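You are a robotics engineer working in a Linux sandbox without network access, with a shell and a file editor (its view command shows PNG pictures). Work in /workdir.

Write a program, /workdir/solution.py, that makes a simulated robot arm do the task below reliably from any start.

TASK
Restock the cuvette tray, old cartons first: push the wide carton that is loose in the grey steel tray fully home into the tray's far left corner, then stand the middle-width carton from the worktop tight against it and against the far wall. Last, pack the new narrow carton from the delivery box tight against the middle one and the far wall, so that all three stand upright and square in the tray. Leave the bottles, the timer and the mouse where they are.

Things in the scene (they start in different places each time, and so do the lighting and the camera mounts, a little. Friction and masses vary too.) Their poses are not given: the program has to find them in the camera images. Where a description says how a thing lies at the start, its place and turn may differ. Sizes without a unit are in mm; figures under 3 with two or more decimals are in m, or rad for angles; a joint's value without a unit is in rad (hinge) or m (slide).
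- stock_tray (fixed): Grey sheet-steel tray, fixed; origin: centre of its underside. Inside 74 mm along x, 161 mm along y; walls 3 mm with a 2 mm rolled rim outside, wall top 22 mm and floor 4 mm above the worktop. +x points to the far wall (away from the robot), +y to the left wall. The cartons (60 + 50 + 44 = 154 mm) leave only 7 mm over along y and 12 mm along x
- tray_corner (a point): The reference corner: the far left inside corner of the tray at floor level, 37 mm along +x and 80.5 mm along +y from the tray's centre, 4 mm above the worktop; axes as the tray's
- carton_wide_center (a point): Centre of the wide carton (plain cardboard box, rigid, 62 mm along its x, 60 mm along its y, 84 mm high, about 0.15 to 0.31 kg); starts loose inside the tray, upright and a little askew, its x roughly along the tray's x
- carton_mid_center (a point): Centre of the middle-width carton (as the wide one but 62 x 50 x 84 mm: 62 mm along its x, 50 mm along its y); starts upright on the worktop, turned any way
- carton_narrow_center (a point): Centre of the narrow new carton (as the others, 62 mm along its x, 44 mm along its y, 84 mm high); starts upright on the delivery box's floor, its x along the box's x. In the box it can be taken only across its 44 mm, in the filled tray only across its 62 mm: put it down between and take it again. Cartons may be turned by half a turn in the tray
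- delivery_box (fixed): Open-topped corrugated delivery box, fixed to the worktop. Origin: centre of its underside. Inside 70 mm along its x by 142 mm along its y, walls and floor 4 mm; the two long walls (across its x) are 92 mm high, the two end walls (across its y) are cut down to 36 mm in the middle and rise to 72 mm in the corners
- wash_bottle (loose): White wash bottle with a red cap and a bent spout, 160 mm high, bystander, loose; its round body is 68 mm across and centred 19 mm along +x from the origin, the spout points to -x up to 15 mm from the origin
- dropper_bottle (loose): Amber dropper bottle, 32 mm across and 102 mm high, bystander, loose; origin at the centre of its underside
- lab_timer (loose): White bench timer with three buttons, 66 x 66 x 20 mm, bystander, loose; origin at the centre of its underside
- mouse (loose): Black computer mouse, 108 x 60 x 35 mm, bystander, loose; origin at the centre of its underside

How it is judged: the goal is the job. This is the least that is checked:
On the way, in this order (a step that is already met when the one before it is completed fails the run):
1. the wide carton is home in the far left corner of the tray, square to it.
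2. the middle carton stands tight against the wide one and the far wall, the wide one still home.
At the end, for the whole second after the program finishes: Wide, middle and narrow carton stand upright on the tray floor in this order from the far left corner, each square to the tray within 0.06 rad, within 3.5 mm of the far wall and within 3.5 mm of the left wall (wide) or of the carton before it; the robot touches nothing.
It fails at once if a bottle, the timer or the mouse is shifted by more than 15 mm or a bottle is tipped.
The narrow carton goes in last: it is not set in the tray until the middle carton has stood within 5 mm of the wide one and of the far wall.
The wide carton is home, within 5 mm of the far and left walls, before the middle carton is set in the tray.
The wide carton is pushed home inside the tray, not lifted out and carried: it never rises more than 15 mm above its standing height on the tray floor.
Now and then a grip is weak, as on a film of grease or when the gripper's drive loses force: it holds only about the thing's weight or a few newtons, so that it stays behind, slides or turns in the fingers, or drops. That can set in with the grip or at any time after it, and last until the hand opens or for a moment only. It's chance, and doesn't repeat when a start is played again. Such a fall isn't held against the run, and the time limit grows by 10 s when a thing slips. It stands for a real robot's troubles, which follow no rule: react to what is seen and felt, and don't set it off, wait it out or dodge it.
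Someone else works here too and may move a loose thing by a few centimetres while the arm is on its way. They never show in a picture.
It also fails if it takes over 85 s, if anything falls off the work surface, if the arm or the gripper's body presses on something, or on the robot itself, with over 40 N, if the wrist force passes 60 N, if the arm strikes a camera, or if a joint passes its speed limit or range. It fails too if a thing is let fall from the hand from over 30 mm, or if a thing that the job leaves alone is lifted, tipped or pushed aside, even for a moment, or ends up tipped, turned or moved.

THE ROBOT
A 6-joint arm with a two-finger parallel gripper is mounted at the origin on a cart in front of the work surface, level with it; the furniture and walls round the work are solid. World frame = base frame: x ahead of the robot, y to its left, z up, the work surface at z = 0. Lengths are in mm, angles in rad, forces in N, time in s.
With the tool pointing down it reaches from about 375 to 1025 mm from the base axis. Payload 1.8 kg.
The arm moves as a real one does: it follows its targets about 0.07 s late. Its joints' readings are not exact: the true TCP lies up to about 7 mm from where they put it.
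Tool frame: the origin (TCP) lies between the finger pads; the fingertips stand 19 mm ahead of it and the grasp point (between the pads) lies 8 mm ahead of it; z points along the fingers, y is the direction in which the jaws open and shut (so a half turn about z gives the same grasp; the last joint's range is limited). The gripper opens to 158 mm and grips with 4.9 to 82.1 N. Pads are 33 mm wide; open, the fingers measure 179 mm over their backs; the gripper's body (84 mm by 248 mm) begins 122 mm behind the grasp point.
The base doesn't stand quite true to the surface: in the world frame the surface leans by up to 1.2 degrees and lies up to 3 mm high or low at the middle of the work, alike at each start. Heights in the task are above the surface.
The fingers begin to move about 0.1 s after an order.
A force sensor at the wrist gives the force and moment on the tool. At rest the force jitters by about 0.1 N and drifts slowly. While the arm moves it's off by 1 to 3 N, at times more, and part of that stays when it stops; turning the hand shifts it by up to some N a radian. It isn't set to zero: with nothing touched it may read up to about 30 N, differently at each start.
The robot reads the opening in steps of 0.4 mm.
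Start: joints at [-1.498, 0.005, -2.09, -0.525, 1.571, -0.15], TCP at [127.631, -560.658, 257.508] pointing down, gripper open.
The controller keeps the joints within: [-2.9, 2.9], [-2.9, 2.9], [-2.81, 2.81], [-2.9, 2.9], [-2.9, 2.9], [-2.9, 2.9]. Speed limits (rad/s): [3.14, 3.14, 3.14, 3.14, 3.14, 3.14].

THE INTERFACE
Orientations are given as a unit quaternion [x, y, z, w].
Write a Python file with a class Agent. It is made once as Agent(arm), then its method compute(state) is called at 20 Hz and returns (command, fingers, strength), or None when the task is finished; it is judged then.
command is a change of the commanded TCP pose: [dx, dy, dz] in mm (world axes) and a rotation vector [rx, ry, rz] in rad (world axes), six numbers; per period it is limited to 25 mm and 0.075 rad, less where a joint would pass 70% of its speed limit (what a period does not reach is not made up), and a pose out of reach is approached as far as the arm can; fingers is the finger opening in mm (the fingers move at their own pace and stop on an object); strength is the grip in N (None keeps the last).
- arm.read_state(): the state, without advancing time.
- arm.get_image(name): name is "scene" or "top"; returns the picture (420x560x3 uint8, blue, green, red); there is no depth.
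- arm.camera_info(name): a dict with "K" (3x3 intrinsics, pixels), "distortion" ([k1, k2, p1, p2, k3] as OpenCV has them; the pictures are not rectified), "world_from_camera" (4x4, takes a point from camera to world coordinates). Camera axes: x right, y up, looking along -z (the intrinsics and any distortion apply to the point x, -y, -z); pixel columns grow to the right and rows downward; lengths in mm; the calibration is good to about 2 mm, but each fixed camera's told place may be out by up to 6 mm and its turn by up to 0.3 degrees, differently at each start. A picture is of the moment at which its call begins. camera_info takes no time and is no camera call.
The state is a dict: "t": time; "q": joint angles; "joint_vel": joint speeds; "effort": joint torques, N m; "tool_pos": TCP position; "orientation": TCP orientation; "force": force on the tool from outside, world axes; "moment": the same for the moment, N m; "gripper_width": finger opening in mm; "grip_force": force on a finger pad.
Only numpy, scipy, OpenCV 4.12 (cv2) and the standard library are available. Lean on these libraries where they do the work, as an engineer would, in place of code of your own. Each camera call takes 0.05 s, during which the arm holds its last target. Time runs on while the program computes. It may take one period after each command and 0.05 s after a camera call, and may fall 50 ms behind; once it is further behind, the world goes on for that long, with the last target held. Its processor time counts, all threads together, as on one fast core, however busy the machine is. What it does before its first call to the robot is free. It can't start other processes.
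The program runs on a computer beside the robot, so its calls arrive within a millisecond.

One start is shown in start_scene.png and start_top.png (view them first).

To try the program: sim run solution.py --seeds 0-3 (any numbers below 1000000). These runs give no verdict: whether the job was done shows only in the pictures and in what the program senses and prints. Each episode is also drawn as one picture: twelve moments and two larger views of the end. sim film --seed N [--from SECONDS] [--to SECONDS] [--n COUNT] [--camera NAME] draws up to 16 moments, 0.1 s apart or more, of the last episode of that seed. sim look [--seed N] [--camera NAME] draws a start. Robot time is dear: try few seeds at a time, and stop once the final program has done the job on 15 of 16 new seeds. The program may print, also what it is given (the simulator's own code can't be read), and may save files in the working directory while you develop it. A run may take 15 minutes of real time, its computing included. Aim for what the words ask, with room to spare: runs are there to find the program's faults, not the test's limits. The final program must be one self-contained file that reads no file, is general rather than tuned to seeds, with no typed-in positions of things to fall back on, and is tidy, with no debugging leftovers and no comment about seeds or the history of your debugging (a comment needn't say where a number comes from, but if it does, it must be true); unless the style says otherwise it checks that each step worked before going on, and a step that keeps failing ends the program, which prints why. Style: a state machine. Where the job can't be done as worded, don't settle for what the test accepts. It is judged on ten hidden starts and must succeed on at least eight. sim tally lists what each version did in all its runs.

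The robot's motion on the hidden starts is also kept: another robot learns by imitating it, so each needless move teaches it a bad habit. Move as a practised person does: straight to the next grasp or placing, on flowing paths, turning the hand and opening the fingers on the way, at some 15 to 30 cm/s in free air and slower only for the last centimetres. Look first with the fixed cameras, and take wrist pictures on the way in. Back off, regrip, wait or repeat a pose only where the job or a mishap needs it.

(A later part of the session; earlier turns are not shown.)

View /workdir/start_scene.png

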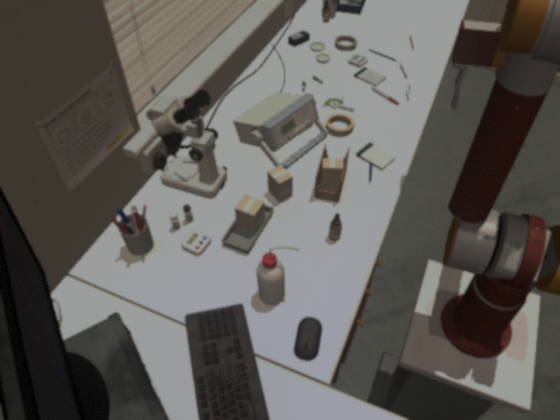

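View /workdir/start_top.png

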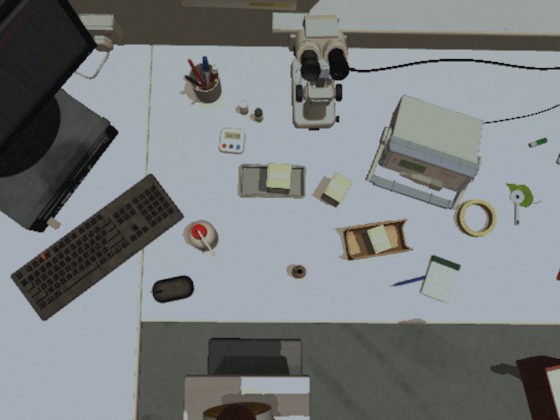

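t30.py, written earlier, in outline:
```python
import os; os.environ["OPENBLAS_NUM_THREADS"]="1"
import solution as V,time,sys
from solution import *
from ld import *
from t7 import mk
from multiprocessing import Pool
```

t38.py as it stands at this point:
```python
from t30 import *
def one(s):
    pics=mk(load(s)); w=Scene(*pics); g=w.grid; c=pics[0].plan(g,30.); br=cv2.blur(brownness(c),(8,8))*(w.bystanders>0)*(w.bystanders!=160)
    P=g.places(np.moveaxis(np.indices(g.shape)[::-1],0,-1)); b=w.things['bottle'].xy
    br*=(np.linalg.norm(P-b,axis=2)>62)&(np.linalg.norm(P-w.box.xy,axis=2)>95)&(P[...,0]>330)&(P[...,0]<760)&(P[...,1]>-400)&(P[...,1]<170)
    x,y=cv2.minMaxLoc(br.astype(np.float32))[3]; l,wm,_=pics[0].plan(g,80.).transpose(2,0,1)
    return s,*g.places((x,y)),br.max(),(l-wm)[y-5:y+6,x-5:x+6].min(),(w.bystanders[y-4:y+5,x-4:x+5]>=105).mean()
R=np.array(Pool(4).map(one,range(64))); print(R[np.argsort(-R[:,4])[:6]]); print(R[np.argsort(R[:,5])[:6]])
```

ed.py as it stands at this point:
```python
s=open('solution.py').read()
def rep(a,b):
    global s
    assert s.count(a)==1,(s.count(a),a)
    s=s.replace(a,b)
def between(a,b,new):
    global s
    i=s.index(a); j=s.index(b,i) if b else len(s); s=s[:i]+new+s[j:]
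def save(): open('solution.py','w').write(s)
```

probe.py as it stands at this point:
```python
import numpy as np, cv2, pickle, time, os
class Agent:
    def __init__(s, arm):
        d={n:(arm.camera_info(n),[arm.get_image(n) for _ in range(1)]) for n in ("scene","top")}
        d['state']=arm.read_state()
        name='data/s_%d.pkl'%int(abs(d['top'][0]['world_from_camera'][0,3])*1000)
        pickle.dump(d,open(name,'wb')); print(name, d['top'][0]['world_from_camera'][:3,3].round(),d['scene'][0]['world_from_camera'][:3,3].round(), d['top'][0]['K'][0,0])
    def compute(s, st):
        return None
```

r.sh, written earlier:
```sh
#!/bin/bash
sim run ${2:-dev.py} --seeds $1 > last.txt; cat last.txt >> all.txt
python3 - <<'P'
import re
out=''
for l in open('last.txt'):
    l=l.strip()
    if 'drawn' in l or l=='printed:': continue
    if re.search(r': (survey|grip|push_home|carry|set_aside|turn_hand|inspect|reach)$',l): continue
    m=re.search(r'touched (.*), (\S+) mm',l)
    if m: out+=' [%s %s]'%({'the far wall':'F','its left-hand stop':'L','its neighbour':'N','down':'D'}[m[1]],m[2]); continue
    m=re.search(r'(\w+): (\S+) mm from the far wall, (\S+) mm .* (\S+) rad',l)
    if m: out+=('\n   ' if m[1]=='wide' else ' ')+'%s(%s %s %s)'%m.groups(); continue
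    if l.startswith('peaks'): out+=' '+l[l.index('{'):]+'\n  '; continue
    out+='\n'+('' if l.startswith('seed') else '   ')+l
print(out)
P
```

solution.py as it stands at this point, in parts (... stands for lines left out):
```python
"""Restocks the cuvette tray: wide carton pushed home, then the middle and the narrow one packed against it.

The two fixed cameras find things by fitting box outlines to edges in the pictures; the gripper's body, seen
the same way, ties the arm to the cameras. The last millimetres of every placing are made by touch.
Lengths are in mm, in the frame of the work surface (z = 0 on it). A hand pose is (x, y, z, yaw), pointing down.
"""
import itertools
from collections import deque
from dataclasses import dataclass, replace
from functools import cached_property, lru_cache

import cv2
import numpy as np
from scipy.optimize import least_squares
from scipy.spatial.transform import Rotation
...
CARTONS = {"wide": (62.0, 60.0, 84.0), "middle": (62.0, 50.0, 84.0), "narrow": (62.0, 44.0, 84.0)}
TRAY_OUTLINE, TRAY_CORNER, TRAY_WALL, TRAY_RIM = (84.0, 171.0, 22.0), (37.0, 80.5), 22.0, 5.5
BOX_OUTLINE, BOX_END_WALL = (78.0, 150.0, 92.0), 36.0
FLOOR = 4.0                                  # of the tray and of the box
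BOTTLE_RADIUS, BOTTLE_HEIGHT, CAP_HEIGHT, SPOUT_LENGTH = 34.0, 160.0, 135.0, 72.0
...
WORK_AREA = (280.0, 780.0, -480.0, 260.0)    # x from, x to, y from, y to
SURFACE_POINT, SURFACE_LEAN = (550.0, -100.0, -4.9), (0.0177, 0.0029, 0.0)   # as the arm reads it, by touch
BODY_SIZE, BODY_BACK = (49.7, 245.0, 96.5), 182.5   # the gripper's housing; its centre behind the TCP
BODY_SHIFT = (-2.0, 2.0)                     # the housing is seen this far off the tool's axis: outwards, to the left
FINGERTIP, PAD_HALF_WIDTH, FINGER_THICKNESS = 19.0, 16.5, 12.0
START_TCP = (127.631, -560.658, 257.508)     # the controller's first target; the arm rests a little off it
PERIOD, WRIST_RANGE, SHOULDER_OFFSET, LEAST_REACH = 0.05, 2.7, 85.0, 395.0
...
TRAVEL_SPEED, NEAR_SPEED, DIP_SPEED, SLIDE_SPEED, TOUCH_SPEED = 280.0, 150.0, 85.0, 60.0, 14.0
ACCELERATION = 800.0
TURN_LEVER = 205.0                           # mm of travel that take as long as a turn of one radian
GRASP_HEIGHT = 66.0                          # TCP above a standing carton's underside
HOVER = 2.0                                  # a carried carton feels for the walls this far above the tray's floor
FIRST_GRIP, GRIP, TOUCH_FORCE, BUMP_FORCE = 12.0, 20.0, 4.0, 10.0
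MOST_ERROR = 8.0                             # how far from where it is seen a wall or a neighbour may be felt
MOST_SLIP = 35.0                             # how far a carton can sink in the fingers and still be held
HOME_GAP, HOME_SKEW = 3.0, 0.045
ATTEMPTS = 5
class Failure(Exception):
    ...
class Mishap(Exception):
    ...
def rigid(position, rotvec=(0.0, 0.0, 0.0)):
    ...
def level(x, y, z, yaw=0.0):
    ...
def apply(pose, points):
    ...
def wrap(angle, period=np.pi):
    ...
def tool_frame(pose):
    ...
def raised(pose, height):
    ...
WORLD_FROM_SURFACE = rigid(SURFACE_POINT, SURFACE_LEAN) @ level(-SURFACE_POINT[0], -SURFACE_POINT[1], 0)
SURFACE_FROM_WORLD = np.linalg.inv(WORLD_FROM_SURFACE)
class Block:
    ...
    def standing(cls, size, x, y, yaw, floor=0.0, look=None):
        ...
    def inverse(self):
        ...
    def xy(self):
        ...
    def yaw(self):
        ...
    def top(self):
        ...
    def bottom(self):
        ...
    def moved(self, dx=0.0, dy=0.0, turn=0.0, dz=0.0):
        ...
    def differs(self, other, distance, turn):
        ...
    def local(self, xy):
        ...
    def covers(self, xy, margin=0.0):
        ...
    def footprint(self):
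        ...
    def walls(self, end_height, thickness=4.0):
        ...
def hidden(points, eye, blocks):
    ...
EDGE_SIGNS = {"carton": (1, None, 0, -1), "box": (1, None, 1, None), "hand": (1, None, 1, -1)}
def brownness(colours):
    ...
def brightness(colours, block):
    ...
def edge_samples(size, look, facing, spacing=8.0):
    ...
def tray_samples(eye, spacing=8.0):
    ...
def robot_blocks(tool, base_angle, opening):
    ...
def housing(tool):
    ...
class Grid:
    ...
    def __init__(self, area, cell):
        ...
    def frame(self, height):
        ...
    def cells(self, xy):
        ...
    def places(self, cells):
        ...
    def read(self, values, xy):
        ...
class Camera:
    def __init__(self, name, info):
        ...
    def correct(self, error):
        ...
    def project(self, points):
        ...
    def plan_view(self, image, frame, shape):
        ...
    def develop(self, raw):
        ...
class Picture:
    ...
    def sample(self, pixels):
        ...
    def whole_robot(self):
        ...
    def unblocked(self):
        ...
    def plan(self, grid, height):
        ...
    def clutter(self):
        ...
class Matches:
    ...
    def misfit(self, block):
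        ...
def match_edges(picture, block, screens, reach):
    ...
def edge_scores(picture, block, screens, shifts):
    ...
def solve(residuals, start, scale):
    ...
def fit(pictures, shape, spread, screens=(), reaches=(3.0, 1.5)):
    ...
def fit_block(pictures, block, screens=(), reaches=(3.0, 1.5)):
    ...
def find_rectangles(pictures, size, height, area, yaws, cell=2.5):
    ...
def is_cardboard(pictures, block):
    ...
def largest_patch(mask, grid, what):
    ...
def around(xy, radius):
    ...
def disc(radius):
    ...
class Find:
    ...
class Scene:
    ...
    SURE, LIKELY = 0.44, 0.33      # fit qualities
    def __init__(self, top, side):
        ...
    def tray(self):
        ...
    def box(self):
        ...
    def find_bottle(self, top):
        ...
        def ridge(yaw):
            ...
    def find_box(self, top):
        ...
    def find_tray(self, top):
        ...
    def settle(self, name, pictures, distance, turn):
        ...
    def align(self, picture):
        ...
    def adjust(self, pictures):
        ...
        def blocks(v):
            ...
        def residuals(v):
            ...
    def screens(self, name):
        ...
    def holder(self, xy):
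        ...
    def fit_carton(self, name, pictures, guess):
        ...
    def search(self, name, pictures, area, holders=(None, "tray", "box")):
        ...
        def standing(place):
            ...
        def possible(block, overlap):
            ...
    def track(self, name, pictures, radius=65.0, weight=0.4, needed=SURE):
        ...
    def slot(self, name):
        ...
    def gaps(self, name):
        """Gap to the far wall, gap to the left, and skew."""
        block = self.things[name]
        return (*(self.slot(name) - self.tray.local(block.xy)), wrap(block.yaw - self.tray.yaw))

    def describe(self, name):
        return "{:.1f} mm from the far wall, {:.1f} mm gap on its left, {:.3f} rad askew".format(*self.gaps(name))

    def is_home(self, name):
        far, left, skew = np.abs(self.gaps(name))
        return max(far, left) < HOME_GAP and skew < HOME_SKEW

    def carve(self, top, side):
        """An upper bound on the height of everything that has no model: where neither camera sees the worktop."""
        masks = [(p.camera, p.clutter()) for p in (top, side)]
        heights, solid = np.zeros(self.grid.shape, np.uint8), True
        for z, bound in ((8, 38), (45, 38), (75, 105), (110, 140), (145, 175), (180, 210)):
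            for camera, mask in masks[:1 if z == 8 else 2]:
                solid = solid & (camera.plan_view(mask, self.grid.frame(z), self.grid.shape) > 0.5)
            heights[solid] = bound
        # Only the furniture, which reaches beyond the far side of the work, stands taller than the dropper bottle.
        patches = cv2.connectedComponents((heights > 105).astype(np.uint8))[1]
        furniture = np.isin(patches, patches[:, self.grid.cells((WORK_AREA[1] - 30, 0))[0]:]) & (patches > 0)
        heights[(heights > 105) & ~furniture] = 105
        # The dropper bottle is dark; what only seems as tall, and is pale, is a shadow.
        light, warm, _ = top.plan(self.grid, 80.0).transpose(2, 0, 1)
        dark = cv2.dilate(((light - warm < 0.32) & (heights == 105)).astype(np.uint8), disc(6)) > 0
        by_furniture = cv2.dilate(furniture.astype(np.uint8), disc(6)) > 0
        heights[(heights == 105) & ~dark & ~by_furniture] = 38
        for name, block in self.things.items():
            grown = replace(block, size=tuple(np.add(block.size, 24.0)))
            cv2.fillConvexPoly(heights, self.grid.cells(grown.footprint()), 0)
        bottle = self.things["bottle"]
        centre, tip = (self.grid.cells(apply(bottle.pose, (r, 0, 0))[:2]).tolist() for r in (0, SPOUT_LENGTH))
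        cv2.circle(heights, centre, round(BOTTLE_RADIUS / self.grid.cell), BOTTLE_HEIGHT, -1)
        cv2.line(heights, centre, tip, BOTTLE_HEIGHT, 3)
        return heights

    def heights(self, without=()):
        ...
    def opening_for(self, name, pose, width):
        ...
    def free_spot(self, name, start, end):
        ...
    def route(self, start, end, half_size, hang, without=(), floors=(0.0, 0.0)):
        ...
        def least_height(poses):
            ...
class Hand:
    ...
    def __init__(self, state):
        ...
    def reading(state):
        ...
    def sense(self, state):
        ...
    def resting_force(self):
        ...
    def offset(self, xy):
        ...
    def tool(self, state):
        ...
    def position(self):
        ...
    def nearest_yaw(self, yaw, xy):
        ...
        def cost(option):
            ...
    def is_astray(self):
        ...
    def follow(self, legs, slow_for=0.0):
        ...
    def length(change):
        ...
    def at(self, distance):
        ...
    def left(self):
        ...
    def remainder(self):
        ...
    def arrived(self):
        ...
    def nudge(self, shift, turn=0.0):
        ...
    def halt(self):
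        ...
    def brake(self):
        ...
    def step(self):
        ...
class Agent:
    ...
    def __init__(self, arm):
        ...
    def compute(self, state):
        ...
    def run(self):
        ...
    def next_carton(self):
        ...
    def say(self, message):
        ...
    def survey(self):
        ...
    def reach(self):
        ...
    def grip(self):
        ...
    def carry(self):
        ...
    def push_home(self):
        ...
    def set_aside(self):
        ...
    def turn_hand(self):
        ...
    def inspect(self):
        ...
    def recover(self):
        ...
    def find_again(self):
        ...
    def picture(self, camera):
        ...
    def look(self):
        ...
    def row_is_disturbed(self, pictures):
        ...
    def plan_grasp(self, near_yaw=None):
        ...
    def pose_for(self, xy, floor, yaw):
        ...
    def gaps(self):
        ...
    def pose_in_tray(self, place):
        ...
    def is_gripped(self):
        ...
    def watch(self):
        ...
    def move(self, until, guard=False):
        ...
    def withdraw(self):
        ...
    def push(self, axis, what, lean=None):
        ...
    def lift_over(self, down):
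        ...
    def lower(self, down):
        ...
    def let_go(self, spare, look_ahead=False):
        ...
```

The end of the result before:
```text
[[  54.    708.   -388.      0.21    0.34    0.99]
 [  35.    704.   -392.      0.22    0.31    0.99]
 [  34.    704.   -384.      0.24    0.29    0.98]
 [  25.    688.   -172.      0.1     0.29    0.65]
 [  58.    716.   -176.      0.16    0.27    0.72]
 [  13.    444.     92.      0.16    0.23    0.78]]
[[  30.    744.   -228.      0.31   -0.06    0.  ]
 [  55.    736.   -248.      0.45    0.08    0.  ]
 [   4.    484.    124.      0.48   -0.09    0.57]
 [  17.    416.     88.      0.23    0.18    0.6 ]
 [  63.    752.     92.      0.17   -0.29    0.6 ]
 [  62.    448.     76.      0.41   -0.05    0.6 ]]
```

```bash
cd /workdir && cat > t38.py <<'E'
from t30 import *
def one(s):
    pics=mk(load(s)); w=Scene(*pics); g=w.grid; l,wm,_=pics[0].plan(g,80.).transpose(2,0,1); d=l-wm
    bh=cv2.morphologyEx(d,cv2.MORPH_BLACKHAT,disc(6))
    P=g.places(np.moveaxis(np.indices(g.shape)[::-1],0,-1)); b=w.things['bottle'].xy
    ok=(np.linalg.norm(P-b,axis=2)>62)&(w.heights()==w.bystanders)&(w.bystanders>0)&(P[...,0]>330)&(P[...,0]<760)&(P[...,1]>-270)&(P[...,1]<140)
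    x,y=cv2.minMaxLoc(cv2.blur(bh*ok,(6,6)).astype(np.float32))[3]; sl=np.s_[y-4:y+5,x-4:x+5]
    return s,*g.places((x,y)),bh[sl].max(),d[sl].min(),(w.bystanders[sl]>=105).mean()
R=np.array(Pool(4).map(one,range(64))); print(R[np.argsort(-R[:,4])[:6]]); print(R[np.argsort(R[:,3])[:4]]); print(R[np.argsort(R[:,5])[:4]])
E
python3 t38.py
```

```text
[[  25.    688.   -168.      0.78    0.29    0.74]
 [  54.    688.   -256.      0.73    0.27    0.78]
 [  35.    476.     88.      0.85    0.27    0.57]
 [  58.    712.   -172.      0.75    0.27    0.75]
 [  63.    624.   -192.      0.79    0.24    0.86]
 [  13.    444.     84.      0.82    0.23    0.83]]
[[  54.    688.   -256.      0.73    0.27    0.78]
 [  58.    712.   -172.      0.75    0.27    0.75]
 [  25.    688.   -168.      0.78    0.29    0.74]
 [  21.    744.    -80.      0.79    0.2     0.83]]
[[ 55.   460.   128.     1.06  -0.05   0.46]
 [ 35.   476.    88.     0.85   0.27   0.57]
 [  3.   452.   112.     1.02   0.06   0.62]
 [ 41.   452.    68.     1.02   0.07   0.65]]
```

```bash
cd /workdir && sed -i 's/light - warm < 0.32/light - warm < 0.38/' solution.py && sed -n '/^class Agent/,$p' solution.py
```

```bash
cd /workdir && ./r.sh 100-103 solution.py
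```

```text
class Agent:
    """A state machine. Each state is a generator that yields once per period and returns the next state."""

    def __init__(self, arm):
        self.arm = arm
        self.cameras = [Camera(name, arm.camera_info(name)) for name in ("top", "scene")]
        self.hand = Hand(arm.read_state())
        self.scene = None
        self.packed = []            # cartons that are home, in order
        self.name = None            # the carton in work
        self.grasp_axis = 0         # the carton's axis along which the jaws close
        self.held = None            # the carton in the tool's frame while it is gripped
        self.aloft = False          # whether letting go of it now would drop it
        self.in_doubt = False       # whether it may have shifted in the fingers
        self.wall_error = 0.0       # how much further off the far wall is felt than it is seen
        self.free_force = None      # what the wrist sensor reads with nothing touched
        self.mishaps = dict.fromkeys(CARTONS, 0)
        self.machine = self.run()

    def compute(self, state):
        self.hand.sense(state)
        try:
            next(self.machine)
        except StopIteration:
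            return None
        return self.hand.step()

    def run(self):
        state = self.survey
        try:
            while state:
                self.say(state.__name__)
                try:
                    state = yield from state()
                except Mishap as mishap:
                    self.say(mishap)
                    self.mishaps[self.name] += 1
                    if self.mishaps[self.name] >= ATTEMPTS:
                        raise Failure(f"the {self.name} carton keeps going wrong: {mishap}") from None
                    state = self.recover
        except Failure as failure:
            self.say(f"giving up: {failure}")

    def next_carton(self):
        return next((name for name in CARTONS if name not in self.packed), None)

    def say(self, message):
        print(f"{self.hand.state['t']:5.1f} s  {self.name or ''}: {message}")

    # States

    def survey(self):
        self.scene = Scene(*[self.picture(camera) for camera in self.cameras])
        yield
        return self.reach

    def reach(self):
        """Brings the open hand down round the next carton, looking at it once more on the way in."""
        hand, scene = self.hand, self.scene
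        self.name = name = self.next_carton()
        aimed_at = scene.things[name]
        grasp, opening = self.plan_grasp()
        half_size = (PAD_HALF_WIDTH, max(opening, hand.state["gripper_width"]) / 2 + FINGER_THICKNESS)
        brink = aimed_at.top + FINGERTIP            # below this the fingers are beside the carton
        arch = scene.route(hand.lead, grasp, half_size, FINGERTIP, floors=(0.0, brink + 30))
        hand.follow([(arch[0], NEAR_SPEED), (arch, TRAVEL_SPEED), (raised(grasp, brink + 20), NEAR_SPEED)],
                    slow_for=110)
        yield from self.move(until=lambda: hand.lead[2] >= arch[0, 2] - 1 or hand.left() <= 0)
        hand.opening = opening
        centre = aimed_at.pose[:3, 3]
        yield from self.move(until=lambda: hand.left() < 90 and np.linalg.norm(hand.position() - centre) < 150)

        pictures = yield from self.look()
        confirmed = scene.track(name, pictures) >= scene.LIKELY
        if self.row_is_disturbed(pictures):
            return self.reach
        if scene.things[name].differs(aimed_at, 8.0, 0.15):
            self.say("it has been moved")
            return self.reach
        corrected, _ = self.plan_grasp(grasp[3])
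        hand.follow([(hand.remainder() + (corrected - grasp), NEAR_SPEED), (raised(corrected, brink + 6), NEAR_SPEED),
                     (corrected, DIP_SPEED if confirmed else SLIDE_SPEED)])
        yield from self.move(until=lambda: hand.left() <= 0, guard=True)
        return self.grip

    def grip(self):
        """Closes the fingers, lightly at first so that the carton can settle between them."""
        hand, scene = self.hand, self.scene
        block = scene.things[self.name]
        width = block.size[self.grasp_axis]
        hand.opening, hand.strength = width - 12.0, FIRST_GRIP
        widths = deque([np.inf], maxlen=2)
        for _ in range(20):
            yield
            widths.append(hand.state["gripper_width"])
            if widths[-1] > width + 8:
                self.free_force = hand.resting_force()
            else:
                hand.strength = GRIP
                if widths[0] - widths[1] < 0.5 and widths[1] < width + 3:
                    break
        if abs(widths[-1] - width) > 3:
            raise Mishap(f"the fingers stopped at {widths[-1]:.0f} mm instead of {width:.0f} mm")
        along_pads, _, depth = apply(np.linalg.inv(hand.tool(hand.state)), block.pose[:3, 3])
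        upright = rigid((along_pads, 0, depth), (np.pi, 0, 0))
        self.held = replace(block, pose=upright @ level(0, 0, 0, (1 - self.grasp_axis) * np.pi / 2))
        self.aloft = self.in_doubt = False
        if self.grasp_axis == 1:
            return self.set_aside
        return self.push_home if scene.holder(block.xy) == "tray" else self.carry

    def carry(self):
        """Takes the carton to the tray, comes in low from the free side and lowers it beside its neighbour."""
        hand, scene = self.hand, self.scene
        slot = scene.slot(self.name)
        entry = self.pose_in_tray((-0.5, slot[1] - 6.0))
        floor_height = entry[2]
        yield from self.lift_over(self.pose_in_tray((0.0, slot[1] - 30.0)))
        legs = [(hand.remainder(), TRAVEL_SPEED), (raised(entry, floor_height + TRAY_WALL + 2), NEAR_SPEED)]
        if self.name == list(CARTONS)[-1]:
            # There is too little room to come down blind: feel for the neighbour from just above the wall.
            hand.follow(legs)
            yield from self.move(until=hand.arrived, guard=True)
            self.free_force = hand.resting_force()
            yield from self.push(1, "its neighbour")
            hand.nudge(-1.5 * scene.tray.pose[:3, 1])
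            entry, legs = hand.lead, []
        inwards = 2.5 * scene.tray.pose[:, 0]
        hand.follow(legs + [(raised(entry, floor_height + 12), SLIDE_SPEED),
                            (raised(entry + inwards, floor_height + HOVER), SLIDE_SPEED)])
        yield from self.move(until=lambda: hand.position()[2] < floor_height + 14, guard=True)
        self.aloft = False
        baseline = hand.resting_force()
        yield from self.move(until=lambda: hand.arrived() or hand.force[2] - baseline[2] > 2 * TOUCH_FORCE)
        if not hand.arrived():
            # Inside the walls, what it meets is the floor: it has sunk a little in the fingers.
            hand.halt()
            self.held = self.held.moved(dz=hand.position()[2] - floor_height)
            hand.nudge((0.0, 0.0, HOVER))
            yield
            yield
        if legs:
            self.free_force = baseline
        return self.push_home

    def push_home(self):
        """Pushes the carton against the far wall, then against what is on its left, and lets go."""
        hand, scene, name = self.hand, self.scene, self.name
        slot = scene.slot(name)
        near = self.pose_in_tray(slot - (3.0, 3.5))
        if self.gaps().max() > 10 or abs(near[3] - hand.lead[3]) > 0.02:
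            hand.follow([(raised(near, near[2] + 0.5), SLIDE_SPEED)])
            yield from self.move(until=lambda: hand.left() <= 0, guard=True)
            yield
        self.wall_error += yield from self.push(0, "the far wall")
        askew = (hand.state["gripper_width"] - self.held.size[0]) / (1.6 * PAD_HALF_WIDTH)
        if askew > 0.01:
            # A carton askew in the fingers holds them further apart; the wall twists it the way it must turn.
            yield
            hand.nudge(np.zeros(3), np.copysign(min(askew, 0.06), hand.twists[-1] - np.median(hand.twists)))
        yield from self.push(1, "its left-hand stop", lean=0.6 * TOUCH_FORCE)
        # Easing off on the way down keeps the arm from springing forward when the fingers open.
        hand.follow([(raised(hand.lead - 2.5 * scene.tray.pose[:, 1], near[2] - 0.5), 2 * TOUCH_SPEED)])
        yield from self.move(until=lambda: hand.left() <= 0)
        yield
        self.packed.append(name)
        yield from self.let_go(20.0, look_ahead=True)
        xy = apply(scene.tray.pose, (*slot, 0))[:2]
        scene.things[name] = Block.standing(CARTONS[name], *xy, scene.tray.yaw, FLOOR, "carton")
        return self.reach if self.next_carton() else self.inspect

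    def set_aside(self):
        """Stands the carton on the worktop, turned so that the hand can take it next as the tray needs it."""
        hand, scene = self.hand, self.scene
        slot = apply(scene.tray.pose, (*scene.slot(self.name), 0))
        spot = scene.free_spot(self.name, hand.lead, slot)
        down = self.pose_for(spot, 0.0, hand.nearest_yaw(scene.tray.yaw + (1 - self.grasp_axis) * np.pi / 2, spot))
        yield from self.lift_over(down)
        sunk = yield from self.lower(down)
        yield from self.let_go(np.hypot(*self.held.size[:2]) + 24.0 - self.held.size[self.grasp_axis])
        return self.find_again if self.in_doubt or sunk > 3 else self.turn_hand

    def turn_hand(self):
        """Turns the open hand round the standing carton to take it across its length."""
        hand, scene = self.hand, self.scene
        put = scene.things[self.name]
        hand.follow([(self.plan_grasp()[0], TRAVEL_SPEED)])
        yield from self.move(until=lambda: hand.left() < 60)
        scene.track(self.name, [self.picture(self.cameras[1])])
        if scene.things[self.name].differs(put, 11.0, 0.2):
            raise Mishap("it does not stand where it was put")
        hand.follow([(self.plan_grasp()[0], TRAVEL_SPEED)])
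        yield from self.move(until=lambda: hand.left() <= 0)
        return self.grip

    def inspect(self):
        """Withdraws the hand and checks the whole row."""
        yield from self.withdraw()
        if self.row_is_disturbed([self.picture(camera) for camera in self.cameras]):
            return self.reach
        for name in CARTONS:
            print(f"{name}: {self.scene.describe(name)}")
        return None

    def recover(self):
        """After a mishap: a carton that is still held in the air is put down; otherwise the hand just opens."""
        hand = self.hand
        if self.held is not None and self.aloft and self.is_gripped():
            hand.halt()
            self.in_doubt = True
            return self.set_aside
        hand.brake()
        if self.held is not None or hand.opening < hand.state["gripper_width"] + 1:
            yield from self.let_go(20.0)
        yield from self.move(until=hand.arrived)
        return self.find_again

    def find_again(self):
        """Lifts the hand clear and looks for the carton, moving out of the view if need be."""
        hand, scene, name = self.hand, self.scene, self.name
        hand.follow([(raised(hand.lead, max(hand.lead[2], 170.0)), NEAR_SPEED)])
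        for move, needed in ((self.move(until=hand.arrived), scene.SURE), (self.withdraw(), scene.LIKELY)):
            yield from move
            pictures = [self.picture(camera) for camera in self.cameras]
            if scene.track(name, pictures, radius=150.0, weight=1.0, needed=needed) >= needed:
                return self.reach
        raise Failure(f"cannot find the {name} carton standing")

    # Seeing

    def picture(self, camera):
        state = self.arm.read_state()
        image = camera.develop(self.arm.get_image(camera.name))
        tool = self.hand.tool(state)
        return Picture(camera, image, tool, robot_blocks(tool, state["q"][0], state["gripper_width"]))

    def look(self):
        """Takes both pictures while the hand moves on, and notes where they show the hand to be."""
        pictures = []
        for camera in self.cameras:
            pictures.append(self.picture(camera))
            yield
            yield
        hand, at = self.hand, pictures[-1].tool[:2, 3]
        bodies = [housing(p.tool) for p in pictures]
        v, support, _ = fit(pictures, lambda w: [b.moved(*w) for b in bodies], (10.0, 10.0, 0.03, 10.0),
                            reaches=(3.5, 2.0) if hand.sightings else (7.0, 4.0, 2.0))
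        if support.min() > self.scene.LIKELY:
            hand.sightings.append((at, hand.offset(at) + (v[0], v[1], 0.0, v[2])))
        return pictures

    def row_is_disturbed(self, pictures):
        """Checks the packed cartons; from the first that is not home on, they count as not packed."""
        for index, name in enumerate(self.packed):
            self.scene.track(name, pictures, weight=1.0)
            if not self.scene.is_home(name):
                self.say(f"the {name} carton is not home: {self.scene.describe(name)}")
                self.mishaps[name] += 1
                if self.mishaps[name] >= ATTEMPTS:
                    raise Failure(f"the {name} carton will not stay home")
                del self.packed[index:]
                return True
        return False

    # Poses

    def plan_grasp(self, near_yaw=None):
        """The hand's pose and opening for taking the carton in work."""
        scene, block = self.scene, self.scene.things[self.name]
        holder = scene.holder(block.xy)
        self.grasp_axis = int(holder == "box")
        xy, yaw = block.xy, block.yaw
        if holder == "tray":
            across, along = scene.tray.local(xy)
            xy = apply(scene.tray.pose, (np.clip(across, -4.5, 4.5) + self.wall_error, along, 0))[:2]
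        yaw += (1 - self.grasp_axis) * np.pi / 2
        yaw = self.hand.nearest_yaw(yaw, xy) if near_yaw is None else near_yaw + wrap(yaw - near_yaw)
        pose = np.array([*xy, block.bottom + GRASP_HEIGHT, yaw])
        width = block.size[self.grasp_axis]
        return pose, width + 28.0 if holder == "box" else scene.opening_for(self.name, pose, width)

    def pose_for(self, xy, floor, yaw):
        """The hand's pose, at the given yaw, that stands the held carton at xy on a floor."""
        centre = apply(tool_frame((0, 0, 0, yaw)), self.held.pose[:3, 3])
        return np.array([*(np.r_[xy, floor + self.held.size[2] / 2] - centre), yaw])

    def gaps(self):
        """How far the held carton really is from its place in the tray, along the tray's axes."""
        centre = apply(self.hand.tool(self.hand.state), self.held.pose[:3, 3])
        return self.scene.slot(self.name) + (self.wall_error, 0) - self.scene.tray.local(centre)

    def pose_in_tray(self, place):
        tray = self.scene.tray
        xy = apply(tray.pose, (place[0] + self.wall_error, place[1], 0))[:2]
        return self.pose_for(xy, FLOOR, self.hand.nearest_yaw(tray.yaw + np.pi / 2, xy))

    # Moving

    def is_gripped(self):
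        return self.hand.state["gripper_width"] > self.held.size[self.grasp_axis] - 5

    def watch(self):
        if self.held is not None and not self.is_gripped():
            raise Mishap("it slipped out of the fingers")
        if self.hand.is_astray():
            raise Mishap("the arm does not follow")

    def move(self, until, guard=False):
        """Lets the hand go on until the condition holds; with a guard, a bump is a mishap."""
        hand = self.hand
        baseline = hand.resting_force() if self.held is None or self.aloft else self.free_force
        least = np.inf          # a carton gripped on a floor may start out pressed against it
        while not until():
            yield
            self.watch()
            force = np.linalg.norm(hand.force - baseline)
            least = min(least, force)
            if guard and force > least + BUMP_FORCE:
                hand.halt()
                raise Mishap("the hand ran into something")

    def withdraw(self):
        """Takes the empty hand up and to the right, out of both cameras' way."""
        hand = self.hand
        bearing = np.arctan2(hand.lead[1], hand.lead[0]) - 0.35
        xy = np.clip(np.hypot(*hand.lead[:2]) - 60, 440, 560) * np.array([np.cos(bearing), np.sin(bearing)])
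        aside = np.array([*xy, 230.0, hand.nearest_yaw(hand.lead[3], xy)])
        arch = self.scene.route(hand.lead, aside, (PAD_HALF_WIDTH, hand.opening / 2 + FINGER_THICKNESS), FINGERTIP)
        hand.follow([(arch[0], NEAR_SPEED), (arch, TRAVEL_SPEED)])
        yield from self.move(until=hand.arrived)

    def push(self, axis, what, lean=None):
        """Creeps along one of the tray's axes until the carton touches, and returns how much later than expected.

        Meanwhile it rises if the carton drags on the floor, and it may lean lightly along the other axis.
        """
        hand, axes = self.hand, self.scene.tray.pose[:3, :3]
        for _ in range(60):
            felt, gap = (self.free_force - hand.force) @ axes, self.gaps()[axis]
            rubbing = (0.3 if gap < 1.5 else 0.7) * (max(-felt[2], 0) + max(felt[1 - axis], 0))
            if felt[axis] > min(TOUCH_FORCE + rubbing, BUMP_FORCE):
                hand.halt()
                self.say(f"touched {what}, {-gap:+.1f} mm from where it was expected")
                if gap > MOST_ERROR:
                    raise Mishap(f"something stopped it short of {what}")
                return -gap
            if gap < -MOST_ERROR:
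                break
            sideways = 0.0 if lean is None else np.clip(3.0 * (lean - felt[1 - axis]), -TOUCH_SPEED, TOUCH_SPEED / 2)
            upwards = np.clip(-felt[2] - TOUCH_FORCE, 0, TOUCH_SPEED)
            hand.nudge(axes[:, [axis, 1 - axis, 2]] @ (TOUCH_SPEED, sideways, upwards) * PERIOD)
            yield
            self.watch()
        raise Mishap(f"it did not meet {what}")

    def lift_over(self, down):
        """Carries the carton towards the pose `down`, and returns as the hand nears the place above it."""
        hand = self.hand
        half_size = (self.held.size[1 - self.grasp_axis] / 2, self.held.size[self.grasp_axis] / 2 + FINGER_THICKNESS)
        hang = self.held.pose[2, 3] + self.held.size[2] / 2 + (MOST_SLIP if self.in_doubt else 5.0)
        start, legs = hand.lead.copy(), []
        if self.scene.holder(start[:2]) == "box" and not self.aloft:
            # Squared to the walls round it, the carton comes out without rubbing.
            start[3] += wrap(self.scene.box.yaw - start[3])
            start[2] += 15.0
            legs = [(start, NEAR_SPEED)]
        arch = self.scene.route(start, down, half_size, hang, without=(self.name,),
                                floors=(hand.lead[2] + 25, down[2] + 30))
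        hand.follow(legs + [(arch[0], NEAR_SPEED), (arch, TRAVEL_SPEED)])
        self.aloft = True
        yield from self.move(until=lambda: hand.left() < 60)

    def lower(self, down):
        """Goes on down to the pose `down` until the carton is felt to stand. Returns how much sooner that was."""
        hand = self.hand
        hand.follow([(hand.remainder(), TRAVEL_SPEED),
                     (raised(down, down[2] + 14 + MOST_SLIP * self.in_doubt), NEAR_SPEED),
                     (raised(down, down[2] + 2.5), SLIDE_SPEED), (raised(down, down[2] - 5), TOUCH_SPEED)])
        baseline = hand.resting_force()
        while not hand.arrived():
            yield
            self.watch()
            height = hand.position()[2] - down[2]
            if hand.force[2] - baseline[2] > (TOUCH_FORCE if height < 3 else BUMP_FORCE):
                hand.halt()
                self.say(f"touched down, {height:+.1f} mm from where it was expected")
                if height > MOST_SLIP + 8:
                    raise Mishap("it met something above the worktop")
                return height
            if 2 < height < 12:
                baseline = hand.resting_force()
        self.aloft = False
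        raise Mishap("it was not felt to stand")

    def let_go(self, spare, look_ahead=False):
        """Opens the fingers by `spare` and waits until they are clear, meanwhile looking at the next carton."""
        hand, width = self.hand, self.hand.state["gripper_width"]
        if self.held is not None:
            centre = apply(hand.tool(hand.state), self.held.pose[:3, 3])
            floor = FLOOR * bool(self.scene.holder(centre))
            yaw = hand.lead[3] + (1 - self.grasp_axis) * np.pi / 2
            self.scene.things[self.name] = Block.standing(self.held.size, *centre[:2], yaw, floor, "carton")
            width, self.held = self.held.size[self.grasp_axis], None
        hand.opening = width + spare
        yield
        if look_ahead and self.next_carton():
            self.scene.track(self.next_carton(), [self.picture(camera) for camera in self.cameras])
        for _ in range(12):
            if hand.state["gripper_width"] > hand.opening - 15:
                break
            yield
```

```text

seed 100: ran (30.98 s, 0.58 s of it while the program computed) {'wrist_N': 19.16, 'joint_speed': 0.55}
   [F -2.0] [L +1.1] [F -0.4] [L -2.7] [D +0.1] [N -1.9] [F -0.3] [L -2.0]
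   wide(1.5 -1.6 -0.005) middle(0.5 0.4 -0.007) narrow(0.8 -0.6 0.005)
seed 101: ran (28.67 s, 0.57 s of it while the program computed) {'wrist_N': 16.61, 'joint_speed': 0.43}
   [F +0.8] [L -2.0] [F +0.4] [L -2.7] [D +0.2] [N -0.5] [F +0.3] [L -0.5]
   wide(0.2 2.1 0.015) middle(-0.8 0.4 0.017) narrow(-1.1 -0.4 0.011)
seed 102: ran (33.23 s, 0.63 s of it while the program computed) {'wrist_N': 13.11, 'joint_speed': 0.56}; upsets: ['carton_mid was moved 26 mm at 3.8 s']
   [F -0.3] [L -0.2] [F -0.2] [L +0.5] [D +0.3] [N +0.1] [F -0.2] [L +0.1]
   wide(1.3 -0.6 -0.003) middle(0.0 0.0 0.000) narrow(0.4 0.2 0.004)
seed 103: ran (31.74 s, 0.59 s of it while the program computed) {'wrist_N': 15.62, 'joint_speed': 0.5}; upsets: ['carton_mid was moved 18 mm at 2.6 s']
   [F -1.4] [L +0.8] [F +1.4] [L -1.9] [D +0.2] [N -3.0] [F +0.0] [L -1.8]
   wide(0.4 -1.8 0.020) middle(-0.7 0.5 0.011) narrow(-1.0 0.3 0.005)
   4 run
```

```bash
cd /workdir && cat > e44.py <<'E'
from ed import *
rep("""    def is_home(self, name):
        far, left, skew = np.abs(self.gaps(name))
        return max(far, left) < HOME_GAP and skew < HOME_SKEW
""","""    def is_home(self, name, slack):
        far, left, skew = self.gaps(name)
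        return -2 * HOME_GAP < min(far, left) and max(far, left) < slack * HOME_GAP and abs(skew) < HOME_SKEW
""")
rep("""            self.scene.track(name, pictures, weight=1.0)
            if not self.scene.is_home(name):
                self.say(f"the {name} carton is not home: {self.scene.describe(name)}")
                self.mishaps[name] += 1
                if self.mishaps[name] >= ATTEMPTS:
""","""            if self.scene.track(name, pictures, weight=1.0) >= self.scene.SURE:
                self.seen_home.add(name)
            # A gap that still shows after the stop has been felt once more is an error of the cameras.
            if not self.scene.is_home(name, slack=1.7 if self.repacks[name] else 1.0):
                self.say(f"the {name} carton is not home: {self.scene.describe(name)}")
                self.repacks[name] += 1
                if self.repacks[name] >= ATTEMPTS:
""")
rep("""                del self.packed[index:]
""","""                del self.packed[index:]
                self.seen_home &= set(self.packed)
""")
rep("""        self.name = None            # the carton in work
""","""        self.seen_home = set()      # those of them that the cameras have clearly seen there
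        self.name = None            # the carton in work
""")
rep("""        self.mishaps = dict.fromkeys(CARTONS, 0)
""","""        self.mishaps, self.repacks = Counter(), Counter()
""")
rep("from collections import deque","from collections import Counter, deque")
rep("""            print(f"{name}: {self.scene.describe(name)}")
""","""            print(f"{name}:", self.scene.describe(name) if name in self.seen_home else "felt home, not clearly seen")
""")
rep("""            while state:
                self.say""","""            while state:
                self.name = self.next_carton() or self.name
                self.say""")
rep("{self.name or ''}","{self.name}")
rep("""        hand, scene = self.hand, self.scene
        self.name = name = self.next_carton()
""","""        hand, scene, name = self.hand, self.scene, self.name
""")
rep("How far the held carton really is from","How far the held carton is from")
rep("Easing off on the way down keeps the arm from springing forward when the fingers open.","Easing off on the way down lessens the arm's spring forward when the fingers open.")
save()
E
python3 e44.py; awk 'length>120{print FILENAME":"FNR": "length}' solution.py; ./r.sh 104-107 solution.py
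```

```text

seed 104: ran (38.31 s, 0.56 s of it while the program computed) {'wrist_N': 18.93, 'joint_speed': 0.52}
   [F +0.2] [L +0.2] [F +0.5] [L +0.1] [D +0.2] [N +6.8] [F +0.1]
   28.9 s  narrow: it did not meet its left-hand stop
   28.9 s  narrow: recover
   29.0 s  narrow: find_again [F +0.1] [L +0.9]
   wide(1.1 -0.2 0.002) middle(-0.0 0.4 0.014) narrow(0.3 -0.3 0.001)
seed 105: ran (31.42 s, 0.57 s of it while the program computed) {'wrist_N': 11.08, 'joint_speed': 0.43}; upsets: ['carton_mid was moved 29 mm at 4.2 s']
   [F -0.5] [L -0.6] [F +1.8] [L +0.4] [D +0.4] [N +0.6] [F +0.3] [L +0.4]
   wide(0.3 -0.7 0.014) middle(-0.7 0.7 0.013) narrow(-1.7 0.1 0.019)
seed 106: ran (40.33 s, 0.57 s of it while the program computed) {'wrist_N': 15.29, 'joint_speed': 0.43}
   [F +0.1] [L -0.0] [F +0.1] [L -0.9] [D -0.1] [N +0.3] [F -0.3] [L +0.4]
   wide(1.3 -0.6 -0.007) middle(0.9 0.5 -0.008) narrow(0.4 0.6 0.005)
seed 107: ran (32.92 s, 0.57 s of it while the program computed) {'wrist_N': 11.89, 'joint_speed': 0.54}
   [F -1.0] [L +1.2] [F +0.4] [L +3.5] [D +0.5] [N +0.5] [F -0.1] [L +0.2]
   wide(1.3 -1.9 0.007) middle(0.6 0.3 0.006) narrow(0.3 -0.1 0.006)
   4 run
```

```bash
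cd /workdir && awk '/^seed 106: ran/,/^seed 107: ran/' last.txt; tail -5 last.txt
```

```bash
cd /workdir && cp $(ls -t pics/film_*_106.png | head -1) z.png
```

View /workdir/z.png

```text
seed 106: ran (40.33 s, 0.57 s of it while the program computed)
  peaks (forces smoothed over 0.04 s; joint_speed as a share of its limit): {'wrist_N': 15.29, 'joint_speed': 0.43}
  printed:
      0.0 s  wide: survey
      0.7 s  wide: reach
      5.3 s  wide: grip
      5.6 s  wide: push_home
      7.3 s  wide: touched the far wall, +0.1 mm from where it was expected
      7.9 s  wide: touched its left-hand stop, -0.0 mm from where it was expected
      8.3 s  middle: reach
     12.0 s  middle: grip
     12.3 s  middle: carry
     16.9 s  middle: push_home
     17.4 s  middle: touched the far wall, +0.1 mm from where it was expected
     18.1 s  middle: touched its left-hand stop, -0.9 mm from where it was expected
     18.5 s  narrow: reach
     22.8 s  narrow: grip
     23.1 s  narrow: set_aside
     27.0 s  narrow: touched down, -0.1 mm from where it was expected
     27.3 s  narrow: turn_hand
     28.8 s  narrow: grip
     29.2 s  narrow: carry
     34.5 s  narrow: touched its neighbour, +0.3 mm from where it was expected
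     35.1 s  narrow: push_home
     35.5 s  narrow: touched the far wall, -0.3 mm from where it was expected
     36.0 s  narrow: touched its left-hand stop, +0.4 mm from where it was expected
     36.3 s  narrow: inspect
    wide: 1.3 mm from the far wall, -0.6 mm gap on its left, -0.007 rad askew
    middle: 0.9 mm from the far wall, 0.5 mm gap on its left, -0.008 rad askew
    narrow: 0.4 mm from the far wall, 0.6 mm gap on its left, 0.005 rad askew
seed 107: ran (32.92 s, 0.57 s of it while the program computed)
seed 104 drawn, picture: /workdir/pics/film_115_104.png
seed 105 drawn, picture: /workdir/pics/film_115_105.png
seed 106 drawn, picture: /workdir/pics/film_115_106.png
seed 107 drawn, picture: /workdir/pics/film_115_107.png
4 run
```

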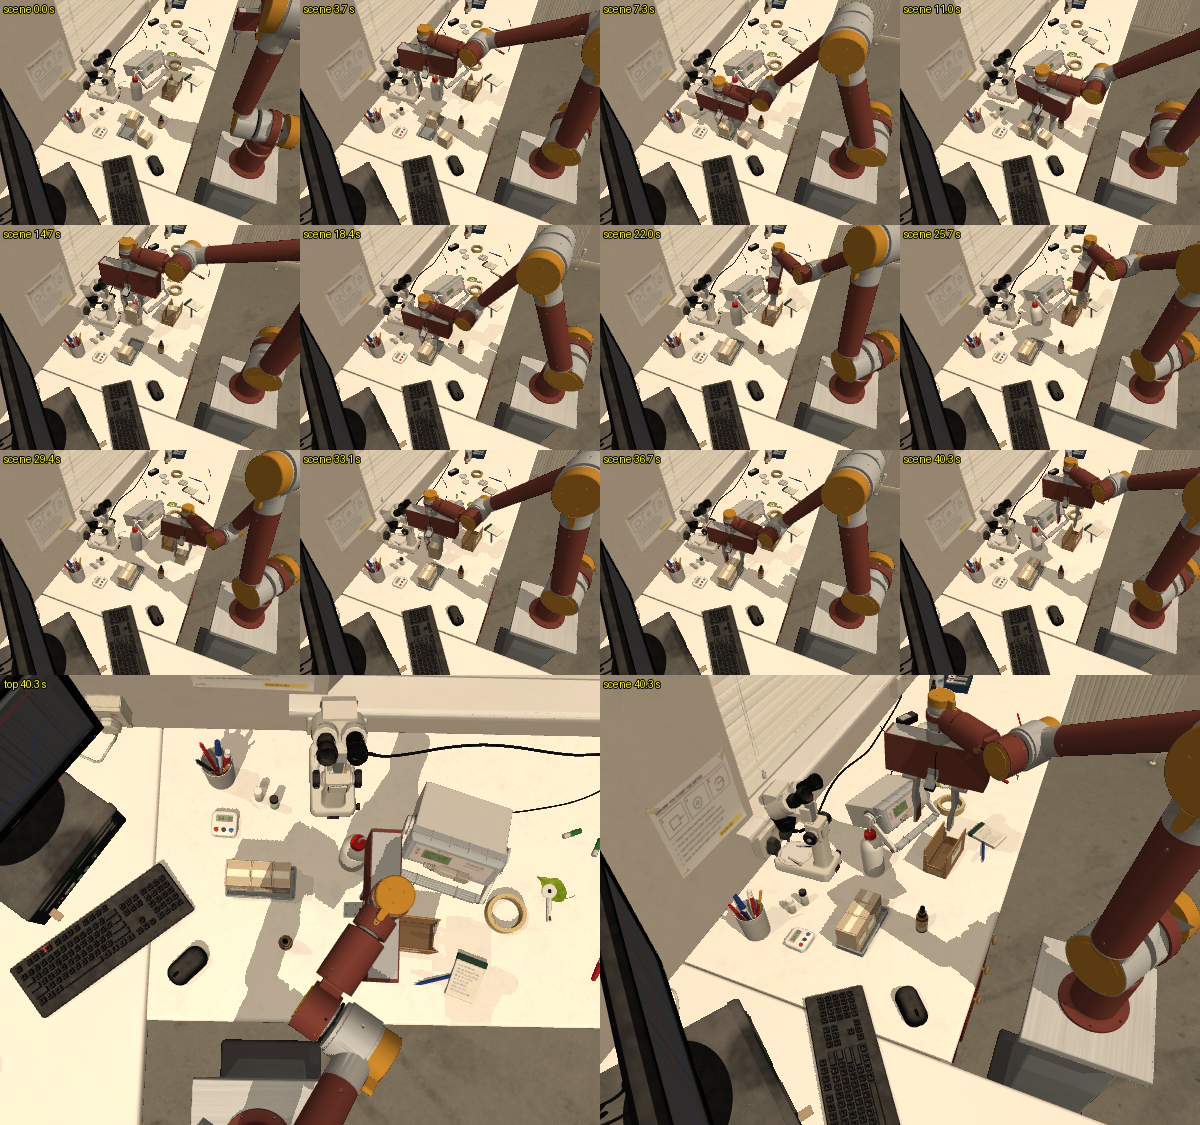

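```bash
cd /workdir && sim run probe.py --seeds 106 > p.txt; echo "seed 106: $(grep -o 'data/s_[0-9]*.pkl' p.txt)" >> data/index.txt; cp solution.py keep_v2.py; cat > e45.py <<'E'
from ed import *
rep("""        # Only the furniture, which reaches""","""        # Where both cameras see the same on the worktop's plane, it is flat: a shadow, or nothing high.
        parallax = np.linalg.norm(top.plan(self.grid, 0.0) - side.plan(self.grid, 0.0), axis=2) > 0.12
        parallax = cv2.dilate(cv2.erode(parallax.astype(np.uint8), disc(1)), disc(5))
        heights[(heights > 105) & (parallax == 0)] = 105
        # Only the furniture, which reaches""")
save()
E
python3 e45.py; cat > t39.py <<'E'
from t30 import *
import keep_v2
def one(s):
    d=load(s); o=[]
    for M in (keep_v2,V):
        st=d['state']; T=M.Hand.reading(st); cs=[M.Camera(n,d[n][0]) for n in ('top','scene')]
        pics=[M.Picture(c,c.develop(d[c.name][1][0]),T,M.robot_blocks(T,st['q'][0],158)) for c in cs]
        w=M.Scene(*pics); c=pics[0].camera
        raw=cv2.remap(d['top'][1][0],*c.maps,cv2.INTER_LINEAR); im=c.plan_view(raw,w.grid.frame(0.)@np.diag([.5,.5,1,1]),tuple(2*np.array(w.grid.shape)))
        B=cv2.resize(w.bystanders,None,fx=2,fy=2,interpolation=0); col=cv2.applyColorMap(B,cv2.COLORMAP_TURBO); im[B>0]=im[B>0]*.55+col[B>0]*.45
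        im=im.transpose(1,0,2)[::-1,::-1][10:310,25:415].copy(); cv2.putText(im,str(s),(3,20),0,.7,(0,0,255),2); o.append(im)
    return cv2.vconcat(o)
out=Pool(4).map(one,(106,44,25,60,21,20,23,52,56,16))
cv2.imwrite('z.png',cv2.vconcat([cv2.hconcat(out[:5]),cv2.hconcat(out[5:])]))
E
python3 t39.py
```

View /workdir/z.png

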